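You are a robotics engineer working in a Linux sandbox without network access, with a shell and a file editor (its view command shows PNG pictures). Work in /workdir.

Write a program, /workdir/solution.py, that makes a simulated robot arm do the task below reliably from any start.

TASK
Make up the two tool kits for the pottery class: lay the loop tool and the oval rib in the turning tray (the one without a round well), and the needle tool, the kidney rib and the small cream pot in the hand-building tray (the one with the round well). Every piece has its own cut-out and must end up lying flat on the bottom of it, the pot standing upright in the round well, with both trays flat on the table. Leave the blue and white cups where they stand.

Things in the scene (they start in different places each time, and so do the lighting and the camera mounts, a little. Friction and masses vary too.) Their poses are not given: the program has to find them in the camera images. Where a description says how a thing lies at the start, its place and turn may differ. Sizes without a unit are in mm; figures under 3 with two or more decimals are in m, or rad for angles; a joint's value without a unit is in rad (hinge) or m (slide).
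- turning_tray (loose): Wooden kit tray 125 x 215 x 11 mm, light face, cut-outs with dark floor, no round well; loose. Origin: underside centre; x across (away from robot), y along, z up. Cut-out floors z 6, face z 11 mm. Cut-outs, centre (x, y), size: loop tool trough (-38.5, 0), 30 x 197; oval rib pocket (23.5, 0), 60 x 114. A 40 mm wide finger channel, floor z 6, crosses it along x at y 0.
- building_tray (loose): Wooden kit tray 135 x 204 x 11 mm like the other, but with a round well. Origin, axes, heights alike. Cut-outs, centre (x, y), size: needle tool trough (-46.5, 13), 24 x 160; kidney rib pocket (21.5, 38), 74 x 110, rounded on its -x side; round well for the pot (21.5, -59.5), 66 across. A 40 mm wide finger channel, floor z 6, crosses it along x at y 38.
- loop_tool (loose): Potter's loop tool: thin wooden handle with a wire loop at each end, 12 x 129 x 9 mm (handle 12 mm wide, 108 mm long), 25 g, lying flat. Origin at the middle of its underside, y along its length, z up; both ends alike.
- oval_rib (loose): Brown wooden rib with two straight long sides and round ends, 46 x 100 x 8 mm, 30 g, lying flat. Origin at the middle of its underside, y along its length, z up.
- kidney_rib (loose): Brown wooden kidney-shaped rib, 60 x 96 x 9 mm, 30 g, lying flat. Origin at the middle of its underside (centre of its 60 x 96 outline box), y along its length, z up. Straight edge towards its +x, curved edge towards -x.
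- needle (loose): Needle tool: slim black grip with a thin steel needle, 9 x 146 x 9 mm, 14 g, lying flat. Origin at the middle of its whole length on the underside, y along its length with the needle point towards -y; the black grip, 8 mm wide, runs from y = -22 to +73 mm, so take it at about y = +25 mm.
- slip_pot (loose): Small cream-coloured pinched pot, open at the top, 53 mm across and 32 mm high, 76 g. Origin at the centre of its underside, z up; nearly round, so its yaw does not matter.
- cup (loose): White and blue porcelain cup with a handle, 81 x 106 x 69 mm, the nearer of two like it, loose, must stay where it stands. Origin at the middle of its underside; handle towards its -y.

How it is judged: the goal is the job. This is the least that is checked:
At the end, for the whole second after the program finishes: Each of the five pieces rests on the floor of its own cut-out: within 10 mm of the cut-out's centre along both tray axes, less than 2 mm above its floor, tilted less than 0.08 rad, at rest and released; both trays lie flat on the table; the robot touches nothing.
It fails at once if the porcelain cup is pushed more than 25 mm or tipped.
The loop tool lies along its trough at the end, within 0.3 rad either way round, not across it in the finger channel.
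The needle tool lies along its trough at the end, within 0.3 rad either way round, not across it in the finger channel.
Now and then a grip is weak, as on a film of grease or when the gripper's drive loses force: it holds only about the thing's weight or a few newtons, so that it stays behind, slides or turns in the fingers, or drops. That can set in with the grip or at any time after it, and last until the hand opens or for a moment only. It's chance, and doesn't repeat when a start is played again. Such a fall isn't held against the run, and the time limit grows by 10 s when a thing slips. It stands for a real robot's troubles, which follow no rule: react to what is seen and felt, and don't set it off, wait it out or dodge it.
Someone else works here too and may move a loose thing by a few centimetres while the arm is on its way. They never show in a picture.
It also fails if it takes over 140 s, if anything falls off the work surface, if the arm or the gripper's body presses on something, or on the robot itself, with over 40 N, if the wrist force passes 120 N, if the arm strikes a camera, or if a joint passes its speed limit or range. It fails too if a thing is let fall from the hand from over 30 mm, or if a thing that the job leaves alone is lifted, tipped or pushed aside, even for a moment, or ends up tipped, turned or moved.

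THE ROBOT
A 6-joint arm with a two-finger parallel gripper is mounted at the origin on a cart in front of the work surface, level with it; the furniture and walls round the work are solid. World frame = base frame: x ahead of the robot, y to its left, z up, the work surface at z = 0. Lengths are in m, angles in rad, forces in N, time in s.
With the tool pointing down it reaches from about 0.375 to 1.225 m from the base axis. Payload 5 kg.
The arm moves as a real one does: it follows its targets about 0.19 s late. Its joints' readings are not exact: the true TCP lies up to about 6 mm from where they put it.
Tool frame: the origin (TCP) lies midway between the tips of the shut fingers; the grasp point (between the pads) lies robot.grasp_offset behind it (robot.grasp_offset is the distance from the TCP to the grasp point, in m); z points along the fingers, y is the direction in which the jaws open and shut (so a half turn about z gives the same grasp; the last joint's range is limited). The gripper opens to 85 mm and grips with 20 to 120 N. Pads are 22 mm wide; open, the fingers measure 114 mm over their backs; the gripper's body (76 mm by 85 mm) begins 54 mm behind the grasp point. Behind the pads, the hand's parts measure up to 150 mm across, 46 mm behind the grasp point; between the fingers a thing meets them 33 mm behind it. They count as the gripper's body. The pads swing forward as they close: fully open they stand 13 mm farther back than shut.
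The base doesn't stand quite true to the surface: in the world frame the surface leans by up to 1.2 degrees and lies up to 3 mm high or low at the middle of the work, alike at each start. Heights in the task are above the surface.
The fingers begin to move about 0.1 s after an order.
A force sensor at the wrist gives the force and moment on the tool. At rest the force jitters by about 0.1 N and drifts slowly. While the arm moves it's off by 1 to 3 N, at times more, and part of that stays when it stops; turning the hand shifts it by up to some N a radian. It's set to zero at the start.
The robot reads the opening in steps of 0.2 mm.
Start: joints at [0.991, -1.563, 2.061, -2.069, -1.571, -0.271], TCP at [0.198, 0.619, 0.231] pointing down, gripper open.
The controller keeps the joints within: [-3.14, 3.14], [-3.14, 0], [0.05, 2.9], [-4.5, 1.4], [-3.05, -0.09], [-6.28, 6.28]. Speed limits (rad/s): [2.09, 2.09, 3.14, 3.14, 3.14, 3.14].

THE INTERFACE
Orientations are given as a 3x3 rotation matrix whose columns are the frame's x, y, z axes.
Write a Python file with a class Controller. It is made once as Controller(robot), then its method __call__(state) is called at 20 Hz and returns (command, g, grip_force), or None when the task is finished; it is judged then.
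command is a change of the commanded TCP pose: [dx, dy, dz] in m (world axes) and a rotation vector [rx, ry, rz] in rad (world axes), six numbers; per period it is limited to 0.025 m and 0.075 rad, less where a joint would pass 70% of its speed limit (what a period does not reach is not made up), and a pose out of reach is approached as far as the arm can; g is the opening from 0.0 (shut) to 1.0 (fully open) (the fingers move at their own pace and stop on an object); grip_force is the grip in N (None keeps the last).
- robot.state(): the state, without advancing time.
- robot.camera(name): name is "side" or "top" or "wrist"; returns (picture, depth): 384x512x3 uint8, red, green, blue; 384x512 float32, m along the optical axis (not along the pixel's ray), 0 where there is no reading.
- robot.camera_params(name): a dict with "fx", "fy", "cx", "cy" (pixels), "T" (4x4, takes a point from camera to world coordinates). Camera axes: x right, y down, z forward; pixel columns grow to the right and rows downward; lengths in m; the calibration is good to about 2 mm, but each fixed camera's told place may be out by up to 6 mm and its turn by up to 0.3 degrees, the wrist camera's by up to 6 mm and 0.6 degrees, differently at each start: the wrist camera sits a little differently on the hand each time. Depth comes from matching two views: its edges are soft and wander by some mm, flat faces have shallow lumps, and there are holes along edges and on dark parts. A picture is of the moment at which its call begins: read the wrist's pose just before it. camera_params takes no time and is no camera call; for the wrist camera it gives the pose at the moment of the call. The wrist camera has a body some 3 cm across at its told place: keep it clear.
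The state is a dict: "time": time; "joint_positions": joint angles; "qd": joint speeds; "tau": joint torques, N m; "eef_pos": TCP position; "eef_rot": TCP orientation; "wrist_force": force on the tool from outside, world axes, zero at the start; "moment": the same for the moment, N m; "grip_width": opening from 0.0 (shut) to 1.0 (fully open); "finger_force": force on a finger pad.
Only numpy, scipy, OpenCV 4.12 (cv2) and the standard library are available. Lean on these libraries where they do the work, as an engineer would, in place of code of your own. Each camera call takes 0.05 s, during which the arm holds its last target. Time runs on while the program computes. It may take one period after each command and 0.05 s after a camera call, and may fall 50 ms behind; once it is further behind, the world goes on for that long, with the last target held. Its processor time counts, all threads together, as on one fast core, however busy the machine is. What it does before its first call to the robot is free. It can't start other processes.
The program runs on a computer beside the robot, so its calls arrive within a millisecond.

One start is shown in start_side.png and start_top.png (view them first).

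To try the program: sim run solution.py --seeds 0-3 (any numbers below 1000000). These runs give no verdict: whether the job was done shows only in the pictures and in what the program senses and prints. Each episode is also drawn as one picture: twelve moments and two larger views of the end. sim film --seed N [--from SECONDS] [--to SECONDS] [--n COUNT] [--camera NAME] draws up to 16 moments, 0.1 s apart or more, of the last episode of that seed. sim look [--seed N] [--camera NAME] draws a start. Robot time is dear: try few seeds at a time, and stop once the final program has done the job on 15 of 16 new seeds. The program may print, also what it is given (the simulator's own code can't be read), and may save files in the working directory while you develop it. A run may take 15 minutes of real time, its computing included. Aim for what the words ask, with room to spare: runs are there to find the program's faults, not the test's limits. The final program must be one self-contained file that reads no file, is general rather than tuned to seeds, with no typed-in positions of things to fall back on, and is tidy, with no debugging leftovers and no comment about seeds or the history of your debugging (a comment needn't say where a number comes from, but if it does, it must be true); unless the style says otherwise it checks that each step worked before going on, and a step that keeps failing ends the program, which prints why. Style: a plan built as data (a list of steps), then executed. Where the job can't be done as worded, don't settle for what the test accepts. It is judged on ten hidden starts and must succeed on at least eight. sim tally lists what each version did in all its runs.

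View /workdir/start_side.png

View /workdir/start_top.png

```bash
cd /workdir; ls -la; sim --help; sim run --help; sim look --help; sim film --help; nproc; python3 -c "import matplotlib; print(matplotlib.__version__)"; python3 --version
```

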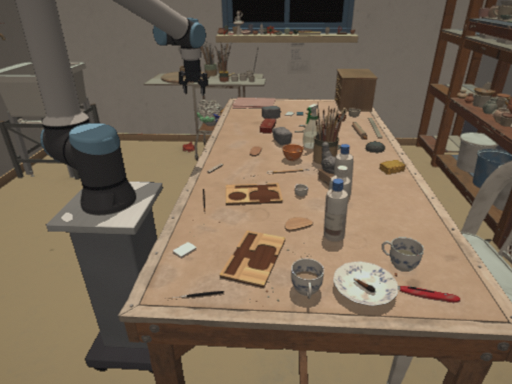

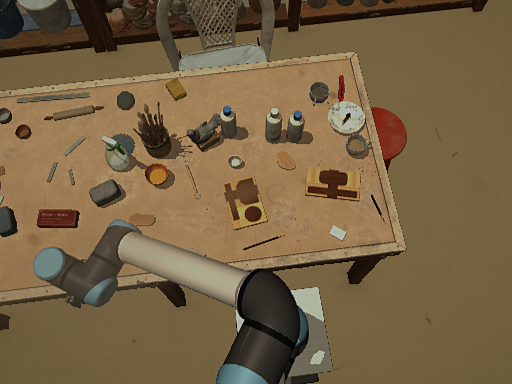

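```text
total 544
drwxr-xr-x  3 agent agent   4096 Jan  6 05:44 .
drwxr-xr-x 23 root  root    4096 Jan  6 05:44 ..
drwxr-xr-x  2 agent agent   4096 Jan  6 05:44 pics
-rw-r--r--  1 agent agent 250174 Jan  1  1970 start_side.png
-rw-r--r--  1 agent agent 289321 Jan  1  1970 start_top.png
usage: sim [-h] {run,look,film,tally} ...

positional arguments:
  {run,look,film,tally}

options:
  -h, --help            show this help message and exit
usage: sim run [-h] [--seeds SEEDS] [--film] program

positional arguments:
  program

options:
  -h, --help     show this help message and exit
  --seeds SEEDS
  --film
usage: sim look [-h] [--seed SEED] [--camera CAMERA]

options:
  -h, --help       show this help message and exit
  --seed SEED
  --camera CAMERA
usage: sim film [-h] [--seed SEED] [--from START] [--to STOP] [--n N]
                [--camera CAMERA]

options:
  -h, --help       show this help message and exit
  --seed SEED
  --from START
  --to STOP
  --n N
  --camera CAMERA
4
Python 3.13.15
Traceback (most recent call last):
  File "<string>", line 1, in <module>
    import matplotlib; print(matplotlib.__version__)
    ^^^^^^^^^^^^^^^^^
ModuleNotFoundError: No module named 'matplotlib'
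```

```bash
cd /workdir; python3 -c "
import cv2
a=cv2.imread('start_top.png');print(a.shape)
cv2.imwrite('pics/t.png',cv2.resize(a[40:300,0:420],None,fx=3.5,fy=3.5,interpolation=cv2.INTER_CUBIC))
a=cv2.imread('start_side.png')
cv2.imwrite('pics/s.png',cv2.resize(a[80:330,120:480],None,fx=4,fy=4,interpolation=cv2.INTER_CUBIC))
"; sim look --seed 1 --camera top; sim look --seed 2 --camera wrist; sim tally; ls pics
```

View /workdir/pics/t.png

View /workdir/pics/s.png

```text
(384, 512, 3)
picture: /workdir/pics/look_1.png
picture: /workdir/pics/look_2.png
no runs yet
look_1.png
look_2.png
s.png
t.png
```

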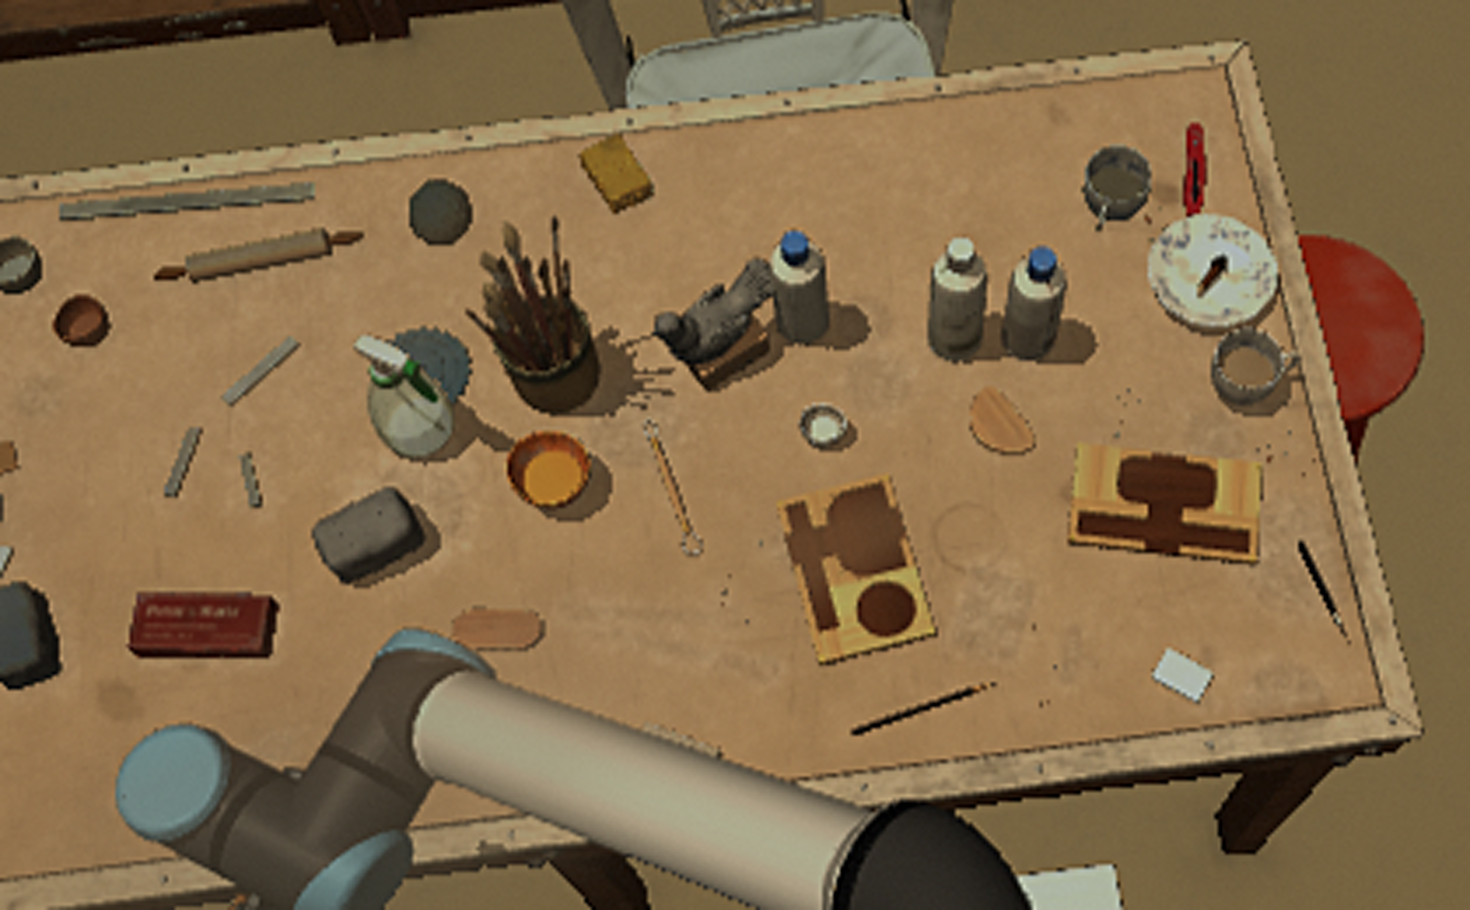

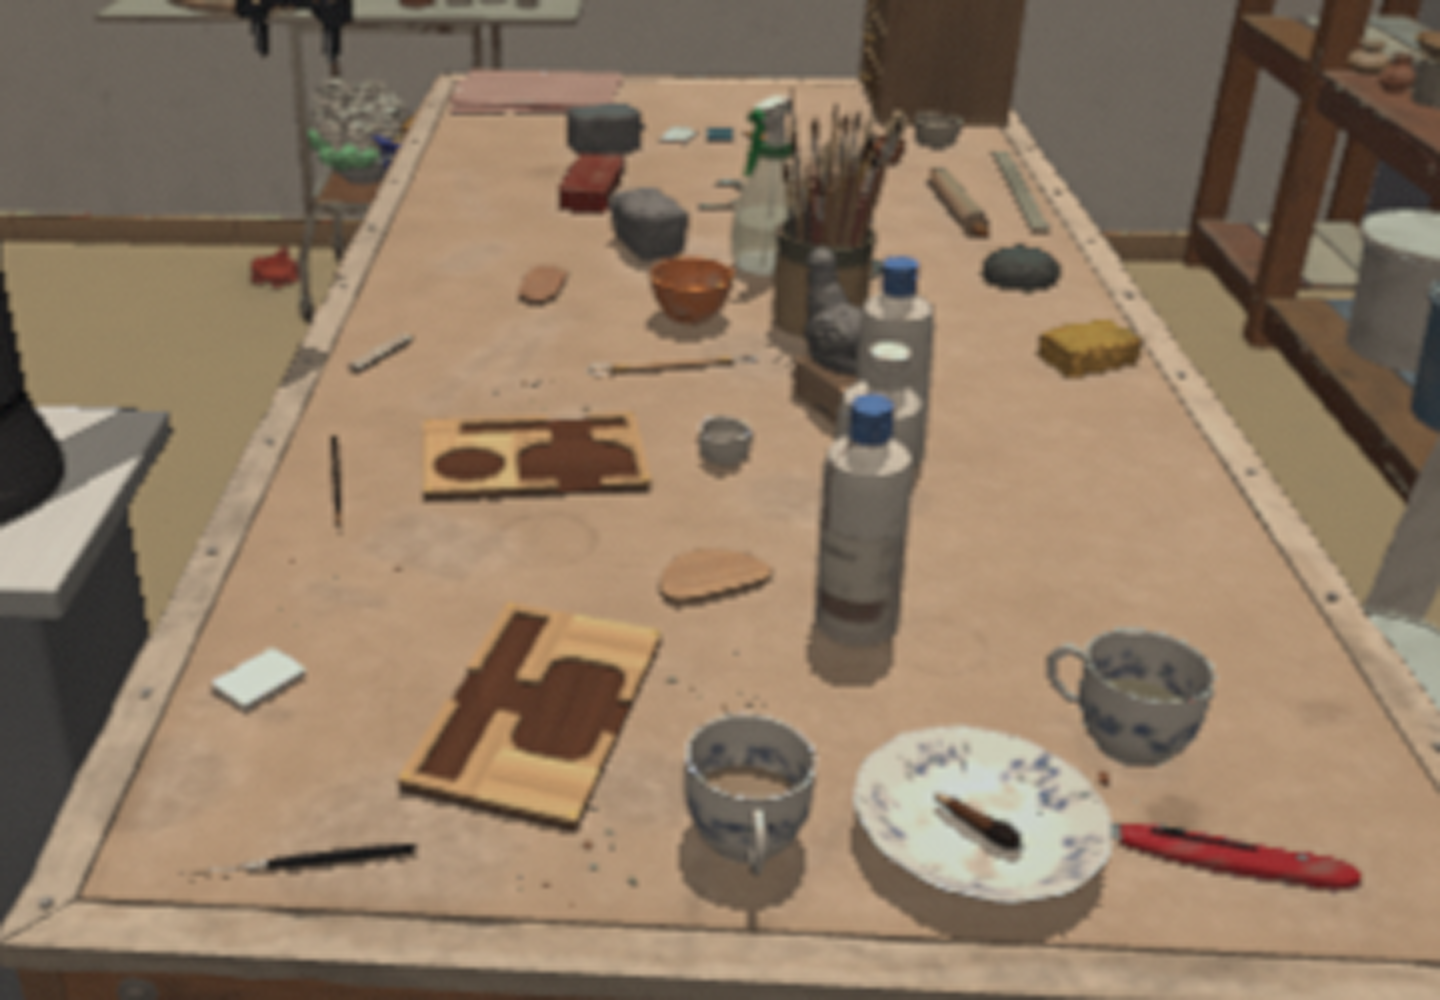

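```bash
cd /workdir; for s in 0 1 2 3 4 5 6 7; do sim look --seed $s --camera top >/dev/null; cp pics/look_$s.png pics/top_$s.png; done; python3 -c "
import cv2,numpy as np
ims=[cv2.imread(f'pics/top_{s}.png') for s in range(8)];print(ims[0].shape)
k=ims[0].shape[1]/512
ims=[cv2.resize(a[int(70*k):int(280*k),int(90*k):int(420*k)],(825,525),interpolation=cv2.INTER_CUBIC) for a in ims]
cv2.imwrite('pics/t.png',np.vstack([np.hstack(ims[0:2]),np.hstack(ims[2:4])]))
cv2.imwrite('pics/s.png',np.vstack([np.hstack(ims[4:6]),np.hstack(ims[6:8])]))
"
```

View /workdir/pics/t.png

View /workdir/pics/s.png

```text
cp: cannot stat 'pics/look_0.png': No such file or directory
[ WARN:0@0.007] global loadsave.cpp:275 findDecoder imread_('pics/top_0.png'): can't open/read file: check file path/integrity
Traceback (most recent call last):
  File "<string>", line 3, in <module>
    ims=[cv2.imread(f'pics/top_{s}.png') for s in range(8)];print(ims[0].shape)
                                                                  ^^^^^^^^^^^^
AttributeError: 'NoneType' object has no attribute 'shape'
```

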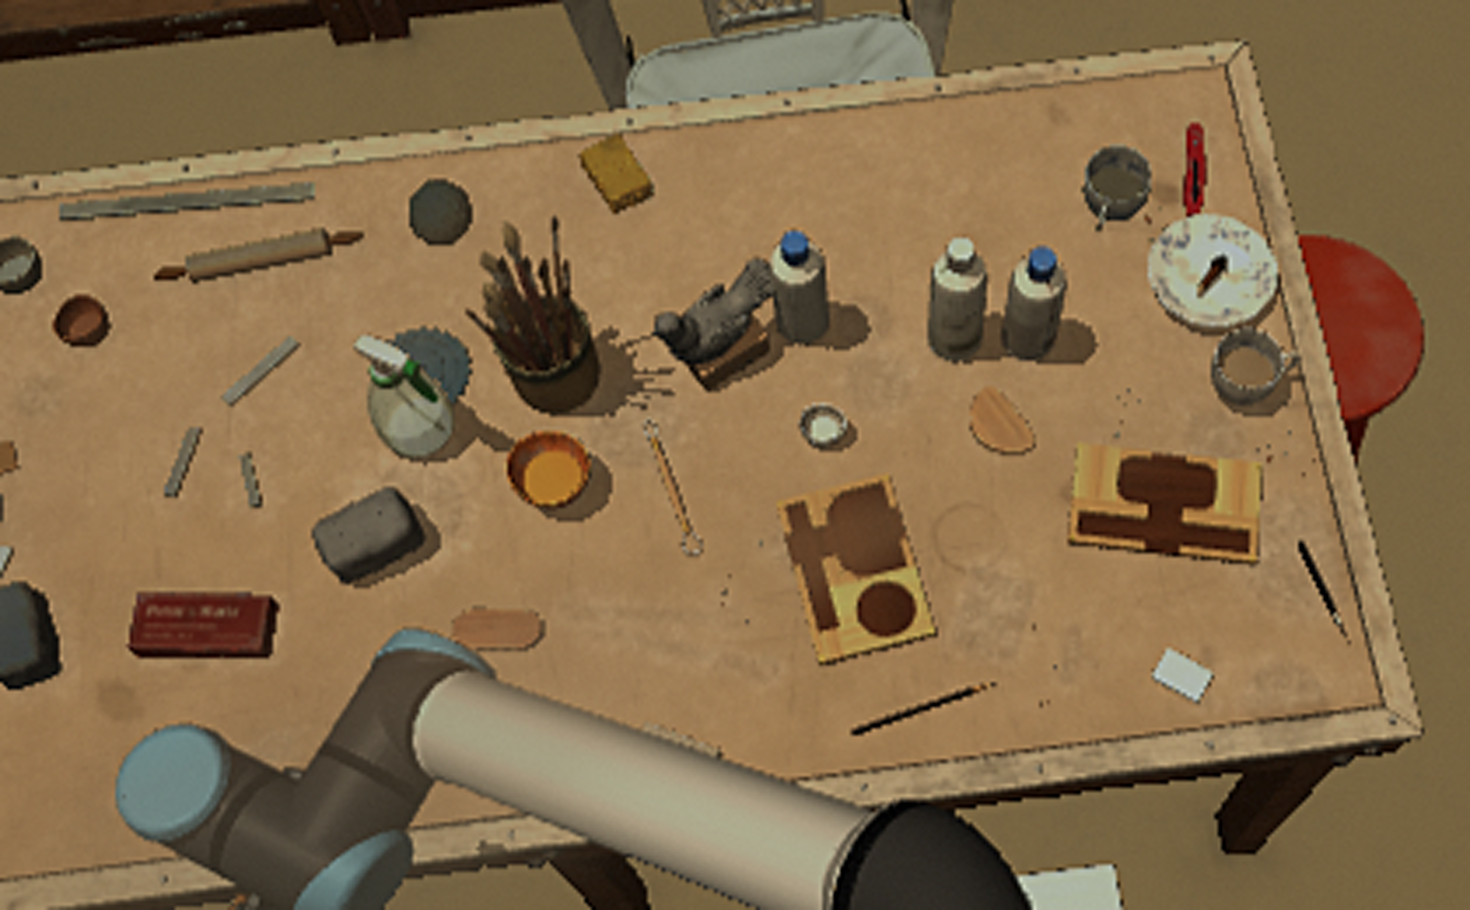

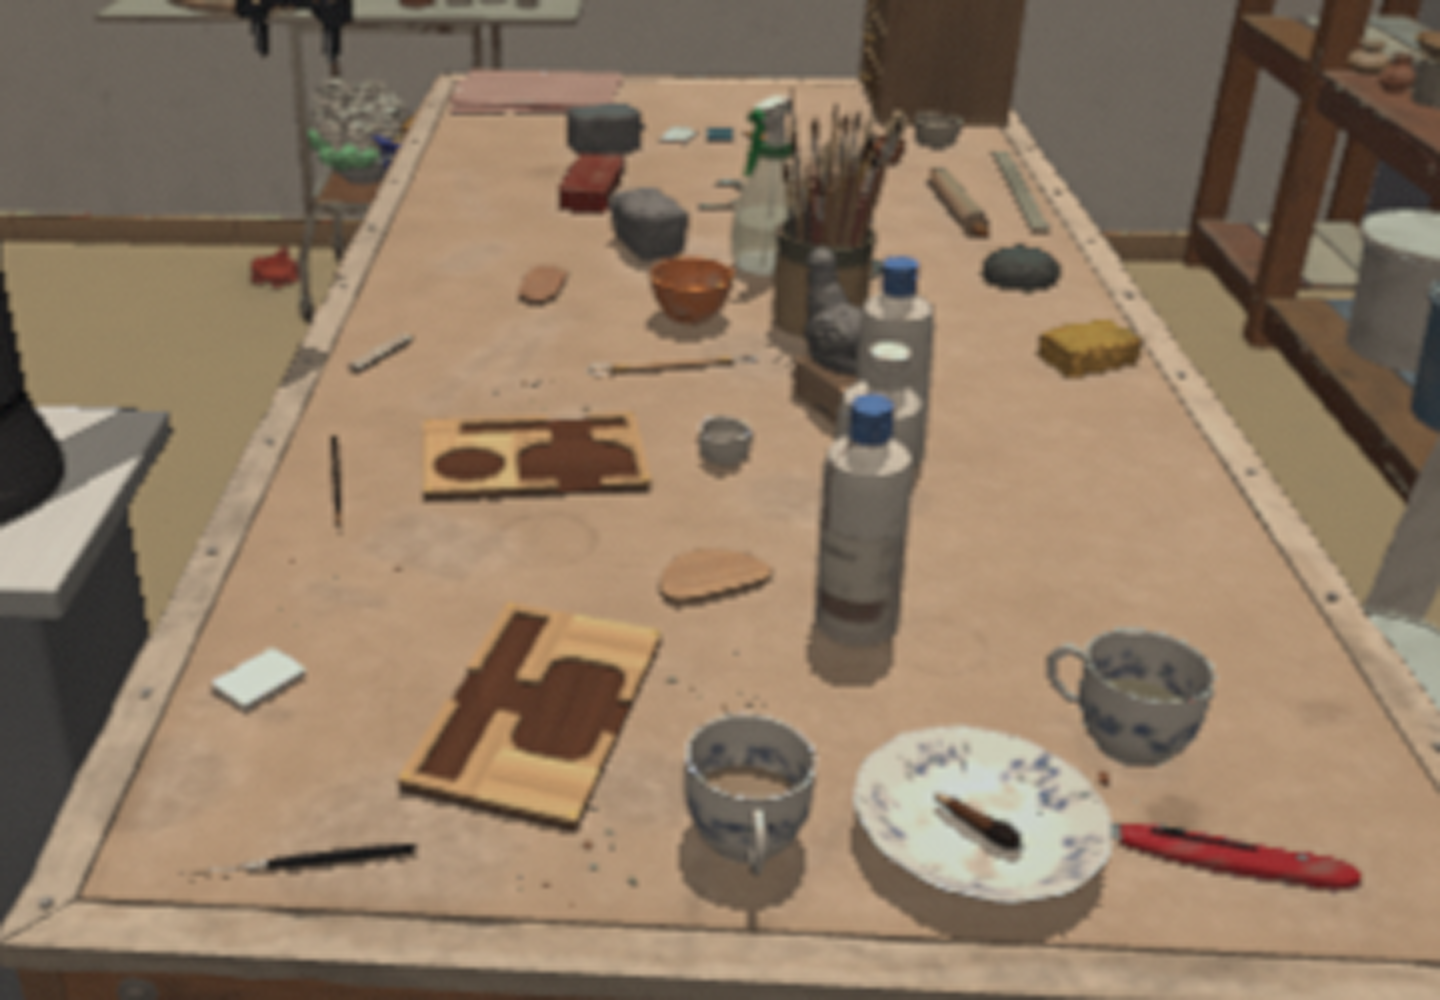

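```bash
cd /workdir; ls pics; python3 -c "
import cv2,numpy as np
ims=[cv2.imread(f'pics/look_{s+3}.png') for s in range(8)];print(ims[0].shape)
k=ims[0].shape[1]/512
ims=[cv2.resize(a[int(70*k):int(280*k),int(90*k):int(420*k)],(825,525),interpolation=cv2.INTER_CUBIC) for a in ims]
cv2.imwrite('pics/t.png',np.vstack([np.hstack(ims[0:2]),np.hstack(ims[2:4])]))
cv2.imwrite('pics/s.png',np.vstack([np.hstack(ims[4:6]),np.hstack(ims[6:8])]))
"; rm pics/top_*
```

View /workdir/pics/t.png

View /workdir/pics/s.png

View /workdir/pics/look_2.png

```text
look_1.png
look_10.png
look_2.png
look_3.png
look_4.png
look_5.png
look_6.png
look_7.png
look_8.png
look_9.png
s.png
t.png
top_1.png
top_2.png
top_3.png
top_4.png
top_5.png
top_6.png
top_7.png
(384, 512, 3)
```

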